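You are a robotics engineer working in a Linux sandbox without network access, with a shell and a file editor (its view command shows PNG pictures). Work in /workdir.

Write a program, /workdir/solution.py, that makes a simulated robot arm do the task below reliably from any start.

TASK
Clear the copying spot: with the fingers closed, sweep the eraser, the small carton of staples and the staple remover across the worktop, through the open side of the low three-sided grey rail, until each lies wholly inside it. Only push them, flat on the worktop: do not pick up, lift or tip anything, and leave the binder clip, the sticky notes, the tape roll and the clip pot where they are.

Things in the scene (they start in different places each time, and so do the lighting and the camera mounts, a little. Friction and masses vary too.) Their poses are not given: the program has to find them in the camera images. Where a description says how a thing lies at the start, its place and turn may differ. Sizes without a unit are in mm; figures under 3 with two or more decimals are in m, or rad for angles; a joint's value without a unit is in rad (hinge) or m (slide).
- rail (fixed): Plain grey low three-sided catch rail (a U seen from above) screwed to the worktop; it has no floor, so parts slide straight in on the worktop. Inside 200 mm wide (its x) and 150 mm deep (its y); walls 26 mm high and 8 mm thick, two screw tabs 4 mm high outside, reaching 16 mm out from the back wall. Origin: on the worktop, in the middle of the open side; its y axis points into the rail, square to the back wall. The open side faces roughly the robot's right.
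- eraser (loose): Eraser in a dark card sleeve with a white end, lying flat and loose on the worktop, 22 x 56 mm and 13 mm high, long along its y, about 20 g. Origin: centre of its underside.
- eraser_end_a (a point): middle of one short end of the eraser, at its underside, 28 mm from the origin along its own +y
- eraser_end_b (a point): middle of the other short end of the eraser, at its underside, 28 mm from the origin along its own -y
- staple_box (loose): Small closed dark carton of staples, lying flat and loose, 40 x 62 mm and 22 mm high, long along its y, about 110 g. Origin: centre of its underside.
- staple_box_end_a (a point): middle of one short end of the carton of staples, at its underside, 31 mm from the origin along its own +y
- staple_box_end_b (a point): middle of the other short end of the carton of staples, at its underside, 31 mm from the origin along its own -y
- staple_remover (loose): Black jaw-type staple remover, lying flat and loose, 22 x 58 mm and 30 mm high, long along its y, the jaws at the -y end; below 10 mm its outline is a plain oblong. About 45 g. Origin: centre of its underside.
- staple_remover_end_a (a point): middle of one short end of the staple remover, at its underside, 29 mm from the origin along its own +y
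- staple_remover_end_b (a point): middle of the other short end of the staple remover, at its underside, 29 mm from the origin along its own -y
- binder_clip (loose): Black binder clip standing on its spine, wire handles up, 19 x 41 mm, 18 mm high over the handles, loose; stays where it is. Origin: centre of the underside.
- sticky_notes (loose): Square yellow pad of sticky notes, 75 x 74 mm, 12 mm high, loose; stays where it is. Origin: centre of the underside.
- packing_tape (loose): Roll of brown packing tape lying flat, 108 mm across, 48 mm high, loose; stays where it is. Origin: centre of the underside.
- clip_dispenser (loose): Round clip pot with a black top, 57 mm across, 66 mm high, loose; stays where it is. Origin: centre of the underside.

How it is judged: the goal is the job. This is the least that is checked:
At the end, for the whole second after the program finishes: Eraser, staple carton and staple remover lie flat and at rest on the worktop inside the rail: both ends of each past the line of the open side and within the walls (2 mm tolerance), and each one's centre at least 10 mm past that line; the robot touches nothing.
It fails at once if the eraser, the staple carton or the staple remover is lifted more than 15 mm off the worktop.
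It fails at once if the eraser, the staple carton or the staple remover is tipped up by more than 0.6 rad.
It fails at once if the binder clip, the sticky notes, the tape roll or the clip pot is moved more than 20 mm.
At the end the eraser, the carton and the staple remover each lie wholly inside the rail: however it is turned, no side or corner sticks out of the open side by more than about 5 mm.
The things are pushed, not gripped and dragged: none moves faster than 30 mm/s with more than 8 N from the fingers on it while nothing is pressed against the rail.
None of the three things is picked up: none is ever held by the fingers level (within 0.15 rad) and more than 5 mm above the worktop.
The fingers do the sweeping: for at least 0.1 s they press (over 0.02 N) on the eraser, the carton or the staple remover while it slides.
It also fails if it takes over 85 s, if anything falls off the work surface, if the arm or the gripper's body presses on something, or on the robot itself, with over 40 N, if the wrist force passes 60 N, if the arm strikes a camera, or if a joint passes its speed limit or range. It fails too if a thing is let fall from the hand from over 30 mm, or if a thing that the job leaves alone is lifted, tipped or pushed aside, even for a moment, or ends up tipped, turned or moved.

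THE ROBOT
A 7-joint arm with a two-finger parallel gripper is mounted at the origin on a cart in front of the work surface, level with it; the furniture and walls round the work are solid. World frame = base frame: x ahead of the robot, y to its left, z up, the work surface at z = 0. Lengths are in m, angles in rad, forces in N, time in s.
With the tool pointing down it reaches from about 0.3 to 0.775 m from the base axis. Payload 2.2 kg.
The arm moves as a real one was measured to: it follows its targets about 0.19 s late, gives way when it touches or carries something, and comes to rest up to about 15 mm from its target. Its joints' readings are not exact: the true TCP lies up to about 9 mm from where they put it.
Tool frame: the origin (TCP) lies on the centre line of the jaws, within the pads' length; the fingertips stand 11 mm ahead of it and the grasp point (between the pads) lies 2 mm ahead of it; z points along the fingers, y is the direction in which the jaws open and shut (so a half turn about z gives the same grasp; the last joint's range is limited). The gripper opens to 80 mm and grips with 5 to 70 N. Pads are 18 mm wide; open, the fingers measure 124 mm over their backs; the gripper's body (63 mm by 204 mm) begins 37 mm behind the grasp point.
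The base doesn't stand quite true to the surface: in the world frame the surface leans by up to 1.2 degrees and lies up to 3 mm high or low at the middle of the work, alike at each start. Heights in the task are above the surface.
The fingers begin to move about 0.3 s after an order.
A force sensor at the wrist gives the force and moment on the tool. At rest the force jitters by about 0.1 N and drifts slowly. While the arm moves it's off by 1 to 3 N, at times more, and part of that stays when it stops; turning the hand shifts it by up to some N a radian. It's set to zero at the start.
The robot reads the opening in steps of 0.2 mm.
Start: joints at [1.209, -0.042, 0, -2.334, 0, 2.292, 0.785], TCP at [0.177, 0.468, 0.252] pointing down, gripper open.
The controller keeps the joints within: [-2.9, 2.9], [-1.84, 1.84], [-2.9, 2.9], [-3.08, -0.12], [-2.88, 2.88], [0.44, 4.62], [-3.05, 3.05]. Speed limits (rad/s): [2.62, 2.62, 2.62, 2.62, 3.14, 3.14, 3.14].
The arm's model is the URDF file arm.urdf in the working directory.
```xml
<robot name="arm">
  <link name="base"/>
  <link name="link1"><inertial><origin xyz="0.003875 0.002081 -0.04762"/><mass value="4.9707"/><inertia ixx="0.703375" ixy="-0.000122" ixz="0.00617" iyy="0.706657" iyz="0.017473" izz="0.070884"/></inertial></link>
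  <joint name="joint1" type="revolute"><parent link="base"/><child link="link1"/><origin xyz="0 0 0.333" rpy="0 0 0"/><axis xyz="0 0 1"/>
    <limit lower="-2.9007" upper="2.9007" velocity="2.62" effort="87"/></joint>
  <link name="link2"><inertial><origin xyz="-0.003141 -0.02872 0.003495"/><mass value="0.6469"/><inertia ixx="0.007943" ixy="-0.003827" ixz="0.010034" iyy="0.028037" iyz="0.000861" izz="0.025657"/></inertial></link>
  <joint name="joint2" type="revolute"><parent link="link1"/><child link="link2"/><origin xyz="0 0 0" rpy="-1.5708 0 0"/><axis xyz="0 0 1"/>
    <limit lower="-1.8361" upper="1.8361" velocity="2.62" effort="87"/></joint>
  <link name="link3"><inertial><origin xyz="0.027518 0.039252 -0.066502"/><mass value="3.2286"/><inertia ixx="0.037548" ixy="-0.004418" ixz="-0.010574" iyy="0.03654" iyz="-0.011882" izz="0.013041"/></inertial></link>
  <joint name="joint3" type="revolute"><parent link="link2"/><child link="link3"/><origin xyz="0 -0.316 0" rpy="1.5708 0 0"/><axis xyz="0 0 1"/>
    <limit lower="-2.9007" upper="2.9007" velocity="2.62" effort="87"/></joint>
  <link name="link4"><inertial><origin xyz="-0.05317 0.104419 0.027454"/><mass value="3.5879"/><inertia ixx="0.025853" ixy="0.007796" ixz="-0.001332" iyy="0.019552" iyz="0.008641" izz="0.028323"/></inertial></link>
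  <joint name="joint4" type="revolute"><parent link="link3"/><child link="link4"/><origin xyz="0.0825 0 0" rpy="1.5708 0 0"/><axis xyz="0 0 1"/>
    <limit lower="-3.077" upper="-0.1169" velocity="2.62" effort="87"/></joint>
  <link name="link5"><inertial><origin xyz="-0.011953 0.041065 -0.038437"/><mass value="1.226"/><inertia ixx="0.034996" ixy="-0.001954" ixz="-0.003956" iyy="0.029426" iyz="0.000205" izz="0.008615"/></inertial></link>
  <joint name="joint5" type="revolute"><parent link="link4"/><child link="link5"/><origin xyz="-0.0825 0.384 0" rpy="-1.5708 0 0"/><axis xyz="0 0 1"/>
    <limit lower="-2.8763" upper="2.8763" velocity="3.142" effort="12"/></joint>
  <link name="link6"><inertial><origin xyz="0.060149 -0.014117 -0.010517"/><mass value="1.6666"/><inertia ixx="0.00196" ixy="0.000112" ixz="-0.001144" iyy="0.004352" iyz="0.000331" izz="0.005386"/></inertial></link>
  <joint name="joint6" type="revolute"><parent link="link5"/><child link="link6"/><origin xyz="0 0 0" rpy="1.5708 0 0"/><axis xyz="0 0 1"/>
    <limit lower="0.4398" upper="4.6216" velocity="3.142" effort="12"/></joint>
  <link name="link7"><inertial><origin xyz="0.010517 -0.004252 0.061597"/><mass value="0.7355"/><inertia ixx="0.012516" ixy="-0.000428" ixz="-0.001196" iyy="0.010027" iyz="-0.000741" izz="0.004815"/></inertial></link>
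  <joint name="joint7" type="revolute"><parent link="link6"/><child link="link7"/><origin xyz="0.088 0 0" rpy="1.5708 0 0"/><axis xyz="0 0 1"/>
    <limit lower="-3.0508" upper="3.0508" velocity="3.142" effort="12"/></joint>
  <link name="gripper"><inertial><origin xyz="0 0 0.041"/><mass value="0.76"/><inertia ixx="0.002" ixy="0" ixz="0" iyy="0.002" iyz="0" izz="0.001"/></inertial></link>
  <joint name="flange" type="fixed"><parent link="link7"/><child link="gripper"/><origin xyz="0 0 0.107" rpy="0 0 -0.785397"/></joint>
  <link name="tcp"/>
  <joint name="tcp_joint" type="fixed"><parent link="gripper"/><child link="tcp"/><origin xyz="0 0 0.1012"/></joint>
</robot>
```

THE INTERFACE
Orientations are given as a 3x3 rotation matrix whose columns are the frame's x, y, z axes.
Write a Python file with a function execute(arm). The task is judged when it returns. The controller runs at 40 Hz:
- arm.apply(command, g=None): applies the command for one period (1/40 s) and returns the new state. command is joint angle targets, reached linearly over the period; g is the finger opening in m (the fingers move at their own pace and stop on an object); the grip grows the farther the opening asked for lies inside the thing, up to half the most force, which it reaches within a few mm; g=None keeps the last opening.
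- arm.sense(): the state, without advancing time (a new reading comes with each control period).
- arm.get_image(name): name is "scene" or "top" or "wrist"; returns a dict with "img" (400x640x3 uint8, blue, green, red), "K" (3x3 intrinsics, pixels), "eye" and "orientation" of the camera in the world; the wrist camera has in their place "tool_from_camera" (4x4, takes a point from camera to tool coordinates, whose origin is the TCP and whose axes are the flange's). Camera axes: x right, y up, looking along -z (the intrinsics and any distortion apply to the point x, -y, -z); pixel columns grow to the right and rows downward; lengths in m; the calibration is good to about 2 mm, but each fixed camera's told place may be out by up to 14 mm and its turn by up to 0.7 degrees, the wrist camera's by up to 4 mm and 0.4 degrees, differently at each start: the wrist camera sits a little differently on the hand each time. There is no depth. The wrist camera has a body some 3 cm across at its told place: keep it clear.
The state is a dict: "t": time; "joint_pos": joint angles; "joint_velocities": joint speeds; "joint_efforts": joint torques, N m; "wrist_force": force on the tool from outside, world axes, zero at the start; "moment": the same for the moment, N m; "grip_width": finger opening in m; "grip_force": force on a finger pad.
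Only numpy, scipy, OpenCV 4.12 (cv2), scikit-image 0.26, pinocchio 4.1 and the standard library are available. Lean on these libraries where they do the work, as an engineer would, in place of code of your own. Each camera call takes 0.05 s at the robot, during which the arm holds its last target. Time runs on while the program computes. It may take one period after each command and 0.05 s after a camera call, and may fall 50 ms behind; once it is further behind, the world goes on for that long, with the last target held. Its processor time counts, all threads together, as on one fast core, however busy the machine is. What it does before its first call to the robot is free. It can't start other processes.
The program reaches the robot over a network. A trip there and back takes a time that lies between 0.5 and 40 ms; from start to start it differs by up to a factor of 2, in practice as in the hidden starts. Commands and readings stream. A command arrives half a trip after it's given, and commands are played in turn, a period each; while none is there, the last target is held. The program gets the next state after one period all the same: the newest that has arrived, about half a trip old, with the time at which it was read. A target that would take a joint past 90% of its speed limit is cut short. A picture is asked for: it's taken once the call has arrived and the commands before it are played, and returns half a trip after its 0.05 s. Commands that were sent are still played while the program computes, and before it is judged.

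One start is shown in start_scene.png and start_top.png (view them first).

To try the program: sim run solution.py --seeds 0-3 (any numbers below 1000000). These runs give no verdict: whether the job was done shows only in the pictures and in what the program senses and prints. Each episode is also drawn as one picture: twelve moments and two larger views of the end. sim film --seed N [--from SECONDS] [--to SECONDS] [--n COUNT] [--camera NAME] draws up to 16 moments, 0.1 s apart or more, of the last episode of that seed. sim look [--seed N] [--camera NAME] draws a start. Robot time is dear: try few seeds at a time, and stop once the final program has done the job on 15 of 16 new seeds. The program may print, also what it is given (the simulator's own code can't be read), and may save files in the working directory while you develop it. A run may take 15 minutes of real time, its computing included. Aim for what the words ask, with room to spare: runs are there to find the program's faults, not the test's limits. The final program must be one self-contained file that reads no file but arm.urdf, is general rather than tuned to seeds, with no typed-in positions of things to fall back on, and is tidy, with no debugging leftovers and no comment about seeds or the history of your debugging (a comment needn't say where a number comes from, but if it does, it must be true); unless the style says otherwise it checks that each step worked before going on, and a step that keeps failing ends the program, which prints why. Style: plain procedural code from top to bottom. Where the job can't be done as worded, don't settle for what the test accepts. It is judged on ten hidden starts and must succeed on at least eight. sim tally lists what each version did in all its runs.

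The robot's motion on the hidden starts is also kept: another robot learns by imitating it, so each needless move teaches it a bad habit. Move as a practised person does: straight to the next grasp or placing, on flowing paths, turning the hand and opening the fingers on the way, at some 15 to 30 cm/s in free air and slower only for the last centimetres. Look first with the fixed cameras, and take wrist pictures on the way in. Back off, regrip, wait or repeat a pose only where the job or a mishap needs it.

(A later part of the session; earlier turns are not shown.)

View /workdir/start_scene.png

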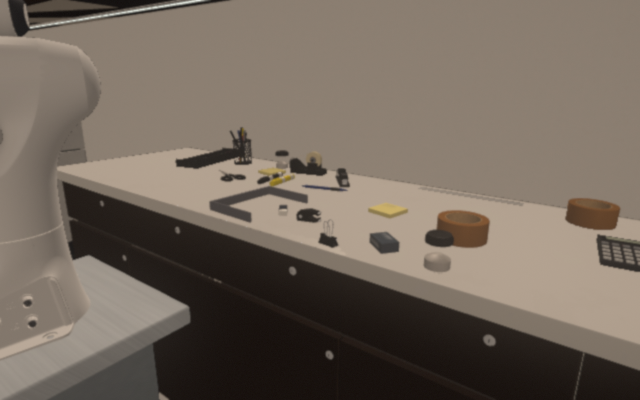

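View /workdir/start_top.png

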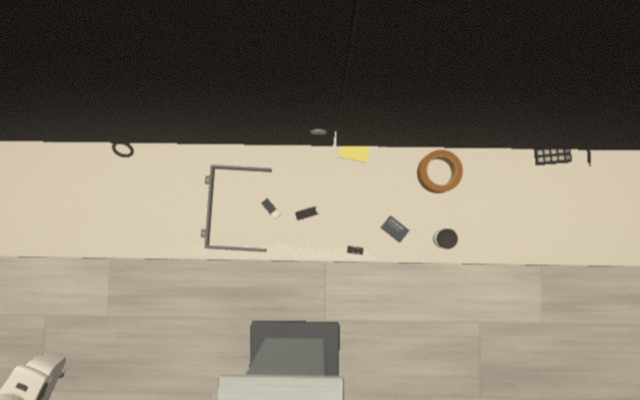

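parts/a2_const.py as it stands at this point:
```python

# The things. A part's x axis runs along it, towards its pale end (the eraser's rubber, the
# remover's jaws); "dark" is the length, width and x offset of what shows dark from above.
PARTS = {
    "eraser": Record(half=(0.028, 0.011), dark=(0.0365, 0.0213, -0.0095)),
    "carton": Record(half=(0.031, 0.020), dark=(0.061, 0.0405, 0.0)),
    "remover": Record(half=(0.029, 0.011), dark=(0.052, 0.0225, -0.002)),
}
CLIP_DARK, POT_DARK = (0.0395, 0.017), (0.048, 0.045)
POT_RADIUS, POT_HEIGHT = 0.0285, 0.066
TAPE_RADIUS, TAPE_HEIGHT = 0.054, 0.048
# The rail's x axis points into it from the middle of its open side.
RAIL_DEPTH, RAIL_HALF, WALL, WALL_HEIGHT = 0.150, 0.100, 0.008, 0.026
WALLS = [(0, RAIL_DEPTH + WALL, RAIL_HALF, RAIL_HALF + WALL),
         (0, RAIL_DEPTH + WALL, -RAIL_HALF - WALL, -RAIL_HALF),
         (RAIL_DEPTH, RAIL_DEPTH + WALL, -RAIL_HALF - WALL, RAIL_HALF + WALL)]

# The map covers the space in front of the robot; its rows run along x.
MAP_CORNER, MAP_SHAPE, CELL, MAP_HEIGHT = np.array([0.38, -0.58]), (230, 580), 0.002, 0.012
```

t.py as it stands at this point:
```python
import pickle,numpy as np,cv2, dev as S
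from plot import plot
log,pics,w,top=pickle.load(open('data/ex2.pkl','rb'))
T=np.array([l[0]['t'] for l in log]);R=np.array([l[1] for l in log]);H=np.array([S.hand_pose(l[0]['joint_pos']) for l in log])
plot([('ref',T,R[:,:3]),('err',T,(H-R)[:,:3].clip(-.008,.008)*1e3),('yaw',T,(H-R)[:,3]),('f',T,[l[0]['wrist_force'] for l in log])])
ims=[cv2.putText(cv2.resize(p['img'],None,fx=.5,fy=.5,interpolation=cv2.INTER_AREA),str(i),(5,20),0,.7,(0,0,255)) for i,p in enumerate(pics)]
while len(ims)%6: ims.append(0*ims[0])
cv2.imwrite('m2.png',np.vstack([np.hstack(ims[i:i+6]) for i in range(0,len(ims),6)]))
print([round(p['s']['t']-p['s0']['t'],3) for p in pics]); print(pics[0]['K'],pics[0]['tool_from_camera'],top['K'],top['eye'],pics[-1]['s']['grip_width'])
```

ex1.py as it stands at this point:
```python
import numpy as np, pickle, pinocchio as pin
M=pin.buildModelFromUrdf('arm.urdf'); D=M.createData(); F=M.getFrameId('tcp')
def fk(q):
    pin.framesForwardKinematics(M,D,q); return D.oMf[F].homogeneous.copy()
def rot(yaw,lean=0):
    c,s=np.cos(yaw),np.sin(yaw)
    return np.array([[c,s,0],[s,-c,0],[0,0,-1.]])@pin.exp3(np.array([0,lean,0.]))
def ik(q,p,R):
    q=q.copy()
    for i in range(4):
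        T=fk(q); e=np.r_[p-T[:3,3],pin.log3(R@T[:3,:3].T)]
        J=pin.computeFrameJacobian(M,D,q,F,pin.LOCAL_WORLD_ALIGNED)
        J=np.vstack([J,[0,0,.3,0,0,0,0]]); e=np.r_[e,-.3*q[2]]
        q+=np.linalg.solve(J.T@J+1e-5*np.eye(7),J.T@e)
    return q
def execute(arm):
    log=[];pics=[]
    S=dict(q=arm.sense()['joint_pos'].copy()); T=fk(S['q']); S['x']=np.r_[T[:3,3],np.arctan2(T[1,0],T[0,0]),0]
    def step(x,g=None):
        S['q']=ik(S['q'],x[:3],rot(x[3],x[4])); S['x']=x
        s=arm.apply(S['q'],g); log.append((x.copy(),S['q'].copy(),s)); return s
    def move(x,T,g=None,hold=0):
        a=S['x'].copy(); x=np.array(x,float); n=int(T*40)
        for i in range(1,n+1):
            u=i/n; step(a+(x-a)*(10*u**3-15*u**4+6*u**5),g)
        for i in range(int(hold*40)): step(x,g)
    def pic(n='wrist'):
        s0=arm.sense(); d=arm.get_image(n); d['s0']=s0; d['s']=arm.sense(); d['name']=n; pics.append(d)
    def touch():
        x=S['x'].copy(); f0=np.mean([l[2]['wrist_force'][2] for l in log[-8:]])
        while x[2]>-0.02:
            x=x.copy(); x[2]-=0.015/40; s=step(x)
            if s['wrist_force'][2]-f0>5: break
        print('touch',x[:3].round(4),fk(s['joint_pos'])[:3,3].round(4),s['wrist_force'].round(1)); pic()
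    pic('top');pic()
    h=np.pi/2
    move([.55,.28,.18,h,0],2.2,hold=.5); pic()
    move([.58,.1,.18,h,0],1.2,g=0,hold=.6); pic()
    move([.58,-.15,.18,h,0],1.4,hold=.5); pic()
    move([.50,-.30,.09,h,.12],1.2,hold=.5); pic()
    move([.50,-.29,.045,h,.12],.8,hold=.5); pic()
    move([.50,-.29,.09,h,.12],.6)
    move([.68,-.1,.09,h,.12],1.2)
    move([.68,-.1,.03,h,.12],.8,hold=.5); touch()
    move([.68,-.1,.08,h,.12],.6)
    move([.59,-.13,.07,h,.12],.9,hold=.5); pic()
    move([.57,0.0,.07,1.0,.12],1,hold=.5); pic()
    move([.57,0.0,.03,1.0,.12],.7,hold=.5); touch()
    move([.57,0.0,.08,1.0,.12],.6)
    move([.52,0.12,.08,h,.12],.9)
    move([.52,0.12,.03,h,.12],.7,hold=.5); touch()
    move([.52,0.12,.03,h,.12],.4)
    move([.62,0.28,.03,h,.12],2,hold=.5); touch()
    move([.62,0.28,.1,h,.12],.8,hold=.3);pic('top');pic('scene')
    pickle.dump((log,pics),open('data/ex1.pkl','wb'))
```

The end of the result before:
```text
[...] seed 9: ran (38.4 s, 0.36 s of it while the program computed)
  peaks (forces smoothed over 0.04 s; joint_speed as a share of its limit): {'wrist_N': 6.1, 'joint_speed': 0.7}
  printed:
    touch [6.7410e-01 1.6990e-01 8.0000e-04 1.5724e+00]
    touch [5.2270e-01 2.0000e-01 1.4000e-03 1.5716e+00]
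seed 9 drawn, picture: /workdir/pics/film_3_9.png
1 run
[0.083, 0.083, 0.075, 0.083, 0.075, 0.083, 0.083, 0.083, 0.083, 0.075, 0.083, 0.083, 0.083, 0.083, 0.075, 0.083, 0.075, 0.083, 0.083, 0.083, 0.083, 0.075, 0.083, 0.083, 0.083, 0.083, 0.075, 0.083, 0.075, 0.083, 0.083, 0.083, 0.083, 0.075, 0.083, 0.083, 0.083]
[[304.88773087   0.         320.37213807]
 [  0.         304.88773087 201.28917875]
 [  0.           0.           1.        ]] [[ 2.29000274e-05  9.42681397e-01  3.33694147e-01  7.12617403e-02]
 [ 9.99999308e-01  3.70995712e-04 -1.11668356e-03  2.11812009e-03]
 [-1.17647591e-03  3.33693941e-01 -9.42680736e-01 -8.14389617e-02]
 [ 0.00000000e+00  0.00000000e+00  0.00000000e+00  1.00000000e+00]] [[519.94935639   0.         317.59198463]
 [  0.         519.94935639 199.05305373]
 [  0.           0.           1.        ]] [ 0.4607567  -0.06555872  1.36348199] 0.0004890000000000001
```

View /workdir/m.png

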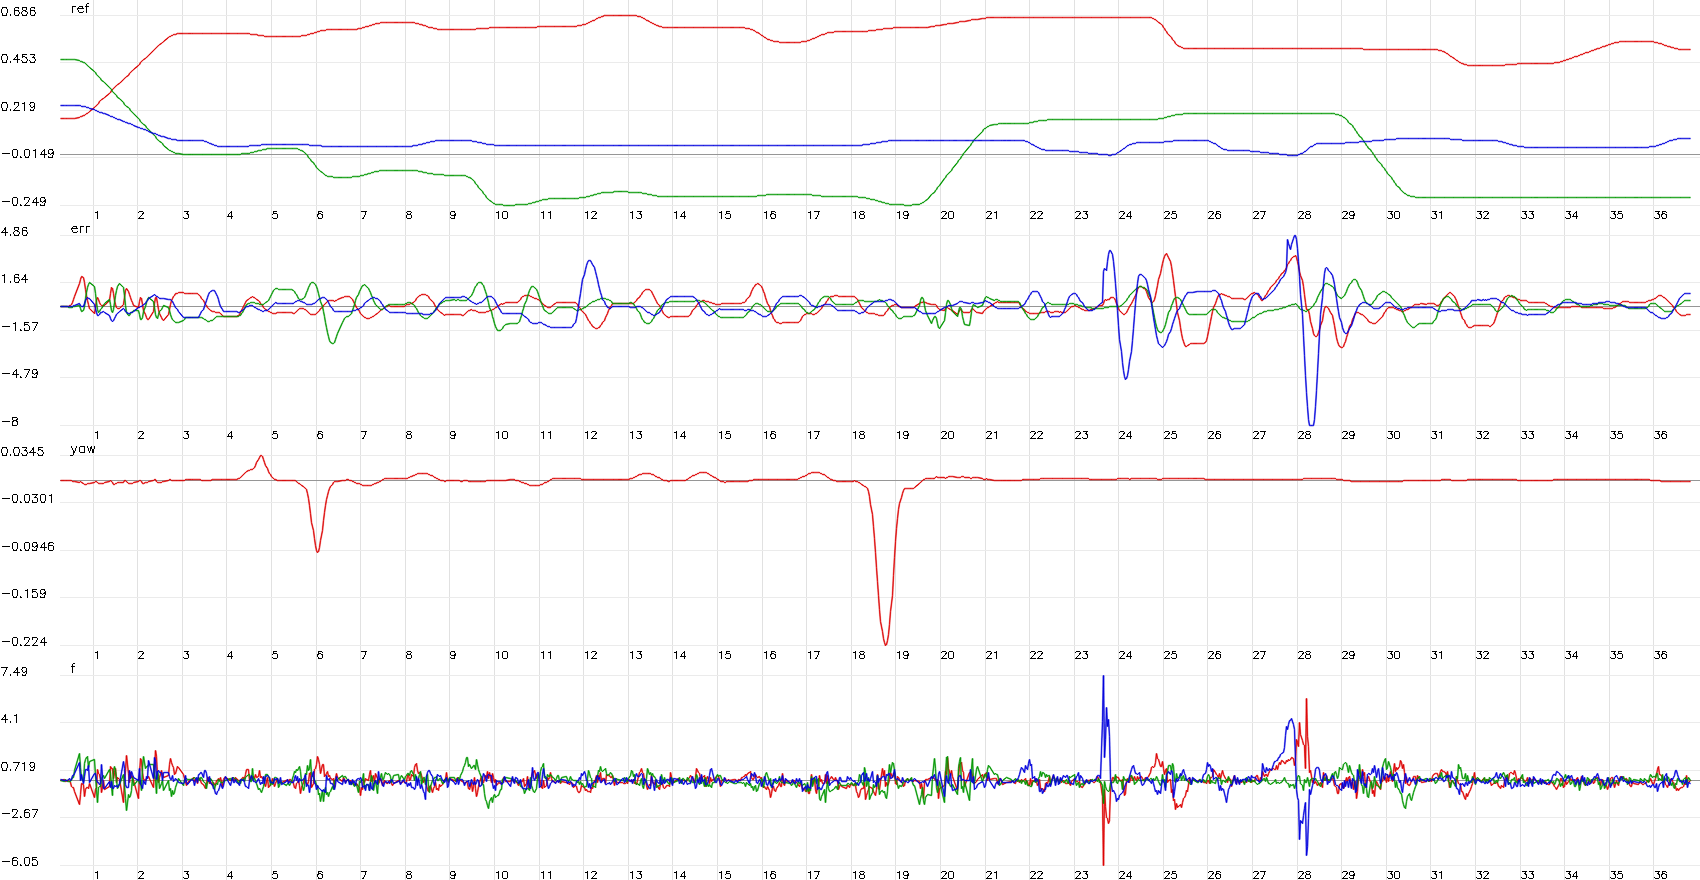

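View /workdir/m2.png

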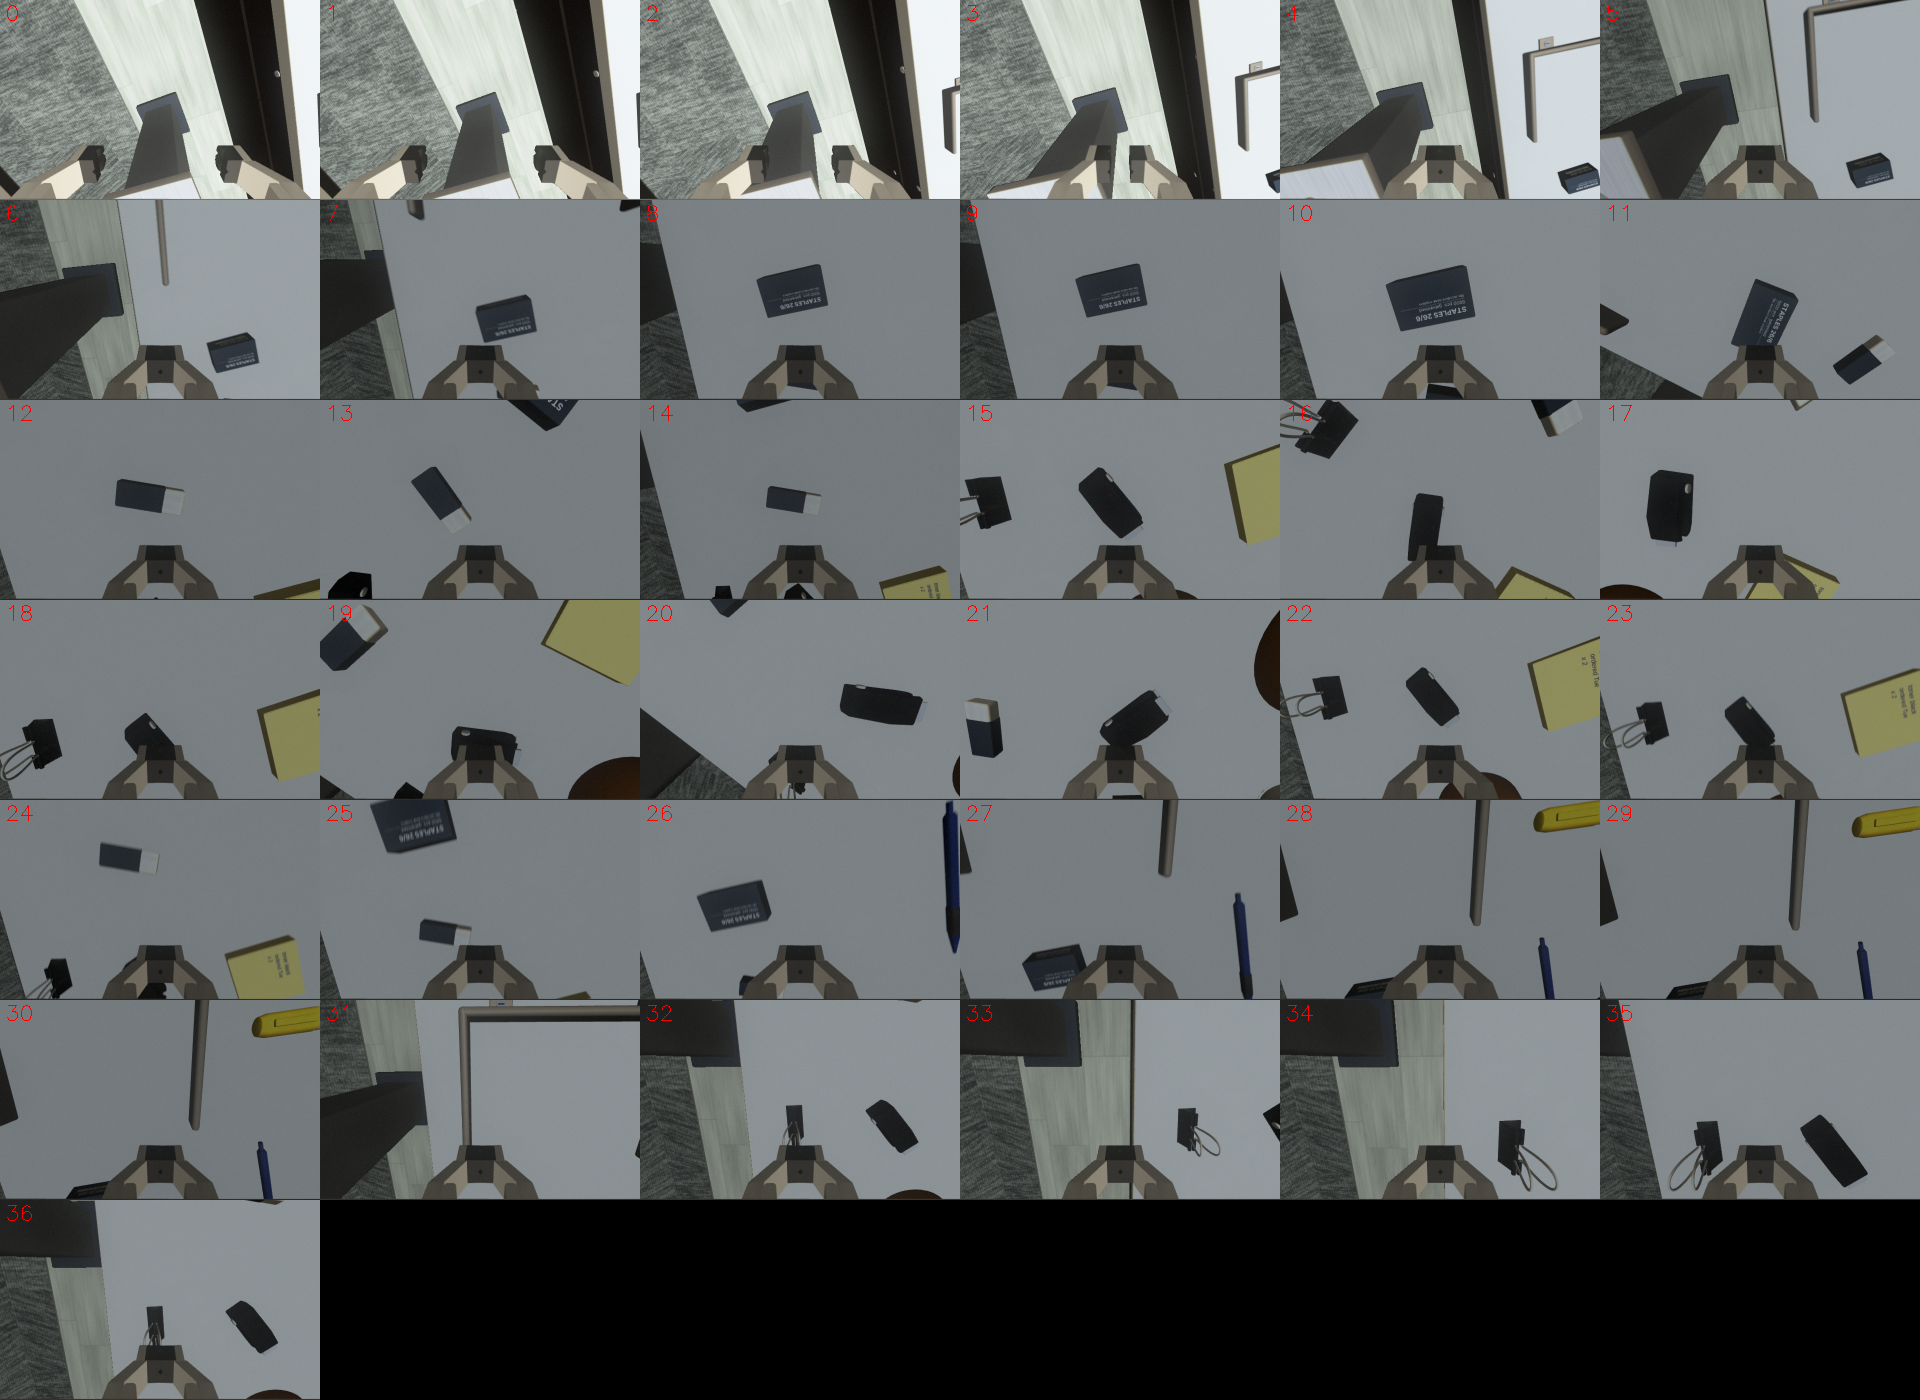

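```bash
cd /workdir; cat > parts/d_wrist.py <<'E'


# ---------------------------------------------------------------- the wrist camera

def solid(profile, y0, y1):
    """Corners of a side profile (x, z) drawn out along y."""
    return np.array([(x, y, z) for x, z in profile for y in (y0, y1)])


def solids_of(item):
    if item.name == "rail":
        return [solid(oblong(x0, x1, 0, WALL_HEIGHT - 0.002), y0, y1) for x0, x1, y0, y1 in WALLS]
    return [solid(item.kind.profile, -item.kind.half[1], item.kind.half[1])]


def placed(points, state):
    """Points of a thing in the world, for its state (x, y, yaw, worktop height)."""
    return np.c_[to_world(state, points[:, :2]), points[:, 2] + state[3]]


def inside(hull, pixels, margin):
    edges = np.roll(hull, -1, axis=0) - hull
    normals = edges[:, ::-1] * [1, -1] / np.linalg.norm(edges, axis=1, keepdims=True)
    return (pixels @ normals.T - (hull * normals).sum(axis=1) < margin).all(axis=-1)


def silhouette(solids, pixels_of, hidden_end=False):
    """Points along the outline of convex solids as the camera sees them, and outward normals."""
    hulls, points, normals = [], [], []
    for corners in solids:
        pixels = pixels_of(corners)
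        order = cv2.convexHull(np.float32(pixels), returnPoints=False)[:, 0]
        hulls.append(pixels[order])
        for a, b in zip(order, np.roll(order, -1)):
            at_end = min(corners[a, 0], corners[b, 0]) > corners[:, 0].max() - 0.002
            if hidden_end and at_end and min(corners[a, 2], corners[b, 2]) < 0.5 * corners[:, 2].max():
                continue
            edge = pixels[b] - pixels[a]
            count = int(min(np.linalg.norm(edge) / 5, 30))
            share = np.linspace(0, 1, count + 2)[1:-1, None]
            points.append(corners[a] + share * (corners[b] - corners[a]))
            normals.append(np.tile([edge[1], -edge[0]] / np.linalg.norm(edge), (count, 1)))
    points, normals = np.vstack(points), np.vstack(normals)
    beyond = pixels_of(points) + 2 * normals
    outer = ~np.any([inside(hull, beyond, 0) for hull in hulls], axis=0)
    return points[outer], normals[outer]


def brightness(view, pixels):
    flat = np.float32(pixels.reshape(-1, pixels.shape[-2], 2))
    values = cv2.remap(view.grey, flat, None, cv2.INTER_LINEAR, borderMode=cv2.BORDER_REPLICATE)
    return values.reshape(pixels.shape[:-1])


def in_view(view, pixels):
    framed = ((pixels > 4) & (pixels < np.array(view.grey.shape[::-1]) - 5)).all(axis=-1)
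    return framed & ~inside(view.fingers, pixels, 4)


def find_edges(view, pixels, normals, reach):
    """How far along each normal the picture steps from dark to light, and whether it does."""
    steps = np.arange(-reach - 3, reach + 4.0)
    profiles = brightness(view, pixels[:, None] + steps[:, None] * normals[:, None])
    rise = np.diff(profiles, axis=1)
    strength = profiles[:, 4:] - profiles[:, :-4]
    best = (strength[:, 1:-1] * (1 - 0.3 * np.abs(steps[3:-3]) / reach)).argmax(axis=1) + 3
    rows = np.arange(len(pixels))
    near = best[:, None] + np.arange(-3, 3)
    weights = rise[rows[:, None], near].clip(0) + 1e-6
    offsets = (weights * (steps[near] + 0.5)).sum(axis=1) / weights.sum(axis=1)
    dark, light = profiles[rows, best - 3], profiles[rows, best + 3]
    return offsets, (dark < 0.85 * light) & (light > 0.7 * np.median(light))


def fit_outline(view, solids, pixels_at, start, doubt, usable, hidden_end=False):
    """Adjust a state until the solids' outline lies on the picture's edges."""
    state = start.copy()
    for reach in (9, 5, 3):
        points, normals = silhouette(solids, lambda p: pixels_at(p, state), hidden_end)
        pixels = pixels_at(points, state)
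        seen = usable(pixels)
        if seen.sum() < 15:
            return None
        points, normals, pixels = points[seen], normals[seen], pixels[seen]
        offsets, found = find_edges(view, pixels, normals, reach)
        J = np.array([((pixels_at(points, state + d) - pixels) * normals).sum(axis=1) / 1e-5
                      for d in 1e-5 * np.eye(len(state))]).T
        misfit = offsets
        for _ in range(4):
            weights = found / (1 + (misfit / (reach / 4)) ** 2)
            information = 0.25 * J.T @ (weights[:, None] * J) + np.diag(doubt ** -2.0)
            change = np.linalg.solve(information, 0.25 * J.T @ (weights * offsets) + (start - state) / doubt ** 2)
            misfit = offsets - J @ change
        state += change
    return Record(state=state, doubt=np.sqrt(np.diag(np.linalg.inv(information))), shown=seen.mean(),
                  match=np.mean(found & (np.abs(misfit) < 1.2)))


def locate(view, item, guess, search, swing):
    """Fit a thing within `search` (m) and `swing` (rad) of a guess (x, y, yaw, worktop height)."""
    solids, hidden_end = solids_of(item), item.name in ("eraser", "remover")

    def pixels_at(points, state):
        return project(view.K, view.camera, placed(points, state))

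    depths = (view.camera[:3, 3] - placed(np.vstack(solids), guess)) @ view.camera[:3, 2]
    if depths.min() < 0.02:
        return None
    grid = np.linspace(-search, search, 2 * min(int(search / 0.0025), 7) + 1)
    shifts = np.array(list(product(grid, grid, [0])))
    best = (0, None)
    for yaw in np.linspace(-swing, swing, 2 * int(np.ceil(swing / 0.16)) + 1):
        state = guess + [0, 0, yaw, 0]
        points, normals = silhouette(solids, lambda p: pixels_at(p, state), hidden_end)
        every = len(points) // 50 + 1
        pixels = project(view.K, view.camera, placed(points[::every], state) + shifts[:, None])
        seen = in_view(view, pixels)
        light, dark = [brightness(view, pixels + side * normals[::every]) for side in (5, -4)]
        score = (seen * np.clip(1 - dark / (light + 1), -0.4, 0.4)).sum(axis=1) / np.sqrt(seen.sum(axis=1) + 10)
        if score.max() > best[0]:
            best = (score.max(), state + np.r_[shifts[score.argmax()], 0])
    if best[1] is None:
        return None
    return fit_outline(view, solids, pixels_at, best[1], np.array([0.01, 0.01, 0.2, 0.006]),
                       lambda pixels: in_view(view, pixels), hidden_end)


def seat_camera(view, mount):
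    """The camera's true place on the hand, from where it sees the closed fingers' pads."""
    def pixels_at(points, shift):
        return project(view.K, mount, points - shift)

    fits = [fit_outline(view, [PAD_FACE], pixels_at, np.array([x, y, 0.0]), np.full(3, 0.004),
                        lambda pixels: np.ones(len(pixels), bool)) for x, y in product((-0.002, 0.002), repeat=2)]
    return fits
E
python3 - <<'E'
s=open('parts/a2_const.py').read()
s=s.replace("dark=(0.0365, 0.0213, -0.0095))","dark=(0.0365, 0.0213, -0.0095),\n                     profile=[(-0.028, 0), (0.009, 0), (0.009, 0.013), (-0.028, 0.013)])")
s=s.replace("0.0405, 0.0))","0.0405, 0.0),\n                     profile=[(-0.031, 0), (0.031, 0), (0.031, 0.022), (-0.031, 0.022)])")
s=s.replace("0.0225, -0.002))","0.0225, -0.002),\n                      profile=[(-0.028, 0), (0.018, 0), (0.023, 0.005), (0.023, 0.027), (0.008, 0.03), (-0.024, 0.022), (-0.028, 0.014)])")
s+='''
FINGERS = np.array([(x, y * side, z) for side in (-1, 1) for x, y, z in
                    [(0.009, 0.015, 0.011), (0.01, 0.017, -0.007), (0.011, 0.026, -0.022), (-0.02, 0.04, -0.022)]])
PAD_FACE = np.array([(0.009, y, z) for y in (-0.01, 0.01) for z in (-0.007, 0.011)])
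'''
open('parts/a2_const.py','w').write(s)
E
cat parts/{a_head,a2_const,b_motion,c_survey,d_wrist}.py > dev.py
cat > vw.py <<'E'
import pickle,numpy as np,cv2, dev as S
np.set_printoptions(precision=4,suppress=True,linewidth=170)
def mkview(p,shift=np.zeros(3),lag=0.):
    m=p['tool_from_camera'].copy(); m[:3,3]+=shift
    u=1-lag/(p['s']['t']-p['s0']['t']); q=p['s0']['joint_pos']*(1-u)+u*p['s']['joint_pos']
    v=S.Record(grey=np.float32(cv2.cvtColor(p['img'],cv2.COLOR_BGR2GRAY)),K=p['K'],camera=S.tool_frame(q)@m,mount=m)
    v.fingers=cv2.convexHull(np.float32(S.project(v.K,m,S.FINGERS)))[:,0].astype(float); return v
E
cat > t.py <<'E'
from vw import *
log,pics,w,top=pickle.load(open('data/ex2.pkl','rb')); log1,pics1=pickle.load(open('data/ex1.pkl','rb'))
ims=[]
for p in [pics[4],pics[5],pics[9],pics[30],pics1[3],pics1[11]]:
    v=mkview(p); f=S.seat_camera(v,v.mount)
    for x in f: print(x.state*1e3,x.doubt*1e3,round(x.match,2))
    print()
    im=cv2.resize(cv2.convertScaleAbs(p['img'][270:,190:450],alpha=1.7),None,fx=3.5,fy=3.5)
    for P in (v.fingers,S.project(v.K,v.mount,S.PAD_FACE[[0,1,3,2]]-f[0].state)): cv2.polylines(im,[((P-[190,270]+.5)*3.5-.5).astype(np.int32)],True,(0,0,255))
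    ims.append(im)
cv2.imwrite('m.png',np.vstack([np.hstack(ims[i:i+2]) for i in (0,2,4)]))
for p in (pics[0],pics1[2],pics[9],pics1[11]):
    g=cv2.cvtColor(p['img'],6).astype(float)
    print(p['s']['grip_width'])
    for r in (302,310,318):
        d=np.diff(g[r-1:r+2].mean(0)); o=[]
        for lo,hi,sg in ((140,185,-1),(455,500,1)) if p['s']['grip_width']>.01 else ((280,305,-1),(340,360,1)):
            k=lo+(sg*d[lo:hi]).argmax(); ww=(sg*d[k-2:k+3]).clip(0); o.append((ww*np.arange(k-2,k+3)).sum()/ww.sum()+.5)
        print(r,np.round(o,2),o[1]-o[0])
E
python3 t.py
```

View /workdir/m.png

```text
[ 4.3943 -2.2341 -2.7393] [1.3652 0.2417 1.6004] 0.68
[-1.8929  1.5249 -0.    ] [3.9028 0.9488 4.    ] 0.08
[ 4.9932 -2.2352 -3.4471] [1.2439 0.2119 1.4624] 0.71
[3.3201 2.7357 1.4316] [2.1796 0.5645 2.9947] 0.45

[ 4.3201 -2.2507 -2.6154] [1.345  0.2368 1.5824] 0.62
[-1.894  1.53  -0.   ] [3.9028 0.9528 4.    ] 0.08
[ 4.862  -2.2466 -3.2398] [1.2443 0.2117 1.4698] 0.62
[3.3033 2.7212 1.4403] [2.1776 0.5631 2.9917] 0.45

[ 3.9291 -2.3557 -1.9792] [1.4821 0.2666 1.7517] 0.47
[-1.8844  1.4855 -0.    ] [3.9035 0.9432 4.    ] 0.08
[ 4.9897 -2.2372 -3.3257] [1.2636 0.2159 1.5026] 0.56
[3.2479 2.6865 1.4308] [2.1657 0.5593 2.9709] 0.45

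[-3.6399 -5.072   0.    ] [3.4027 0.869  4.    ] 0.03
[-1.8842  1.4846 -0.    ] [3.9034 0.9429 4.    ] 0.08
[ 5.1726 -2.2426 -2.9737] [1.2048 0.2048 1.5508] 0.41
[3.2447 2.657  1.4319] [2.1765 0.56   2.9894] 0.45

[-2. -2.  0.] [4. 4. 4.] 0.0
[-1.8017  1.0894 -0.    ] [3.9095 0.9486 4.    ] 0.06
[ 6.7549 -2.1618 -0.2788] [1.2262 0.207  1.6705] 0.61
[4.5212 2.5474 2.686 ] [2.0876 0.5315 2.75  ] 0.47

[-2.6112 -5.126  -0.    ] [3.9286 1.0902 4.    ] 0.06
[-1.8117  1.1385 -0.    ] [3.9089 0.9522 4.    ] 0.06
[ 6.8257 -2.1515 -0.3834] [1.2376 0.2095 1.6861] 0.61
[4.7131 2.591  2.3888] [2.205  0.5536 2.9289] 0.45

0.080522
302 [166.98 474.09] 307.1016517672133
310 [161.16 479.92] 318.7612992655977
318 [155.26 485.65] 330.39026714801446
0.080522
302 [171.48 469.23] 297.74787359533127
310 [165.64 490.42] 324.7825208478748
318 [160.14 481.06] 320.9187024723559
0.0004890000000000001
302 [291.46 349.5 ] 58.03846153846149
310 [290.48 350.58] 60.101986283067674
318 [289.2  351.82] 62.620166337991975
0.0004890000000000001
302 [291.93 348.58] 56.65552367288382
310 [290.77 349.49] 58.72033755274265
318 [289.83 350.43] 60.59704641350214
```

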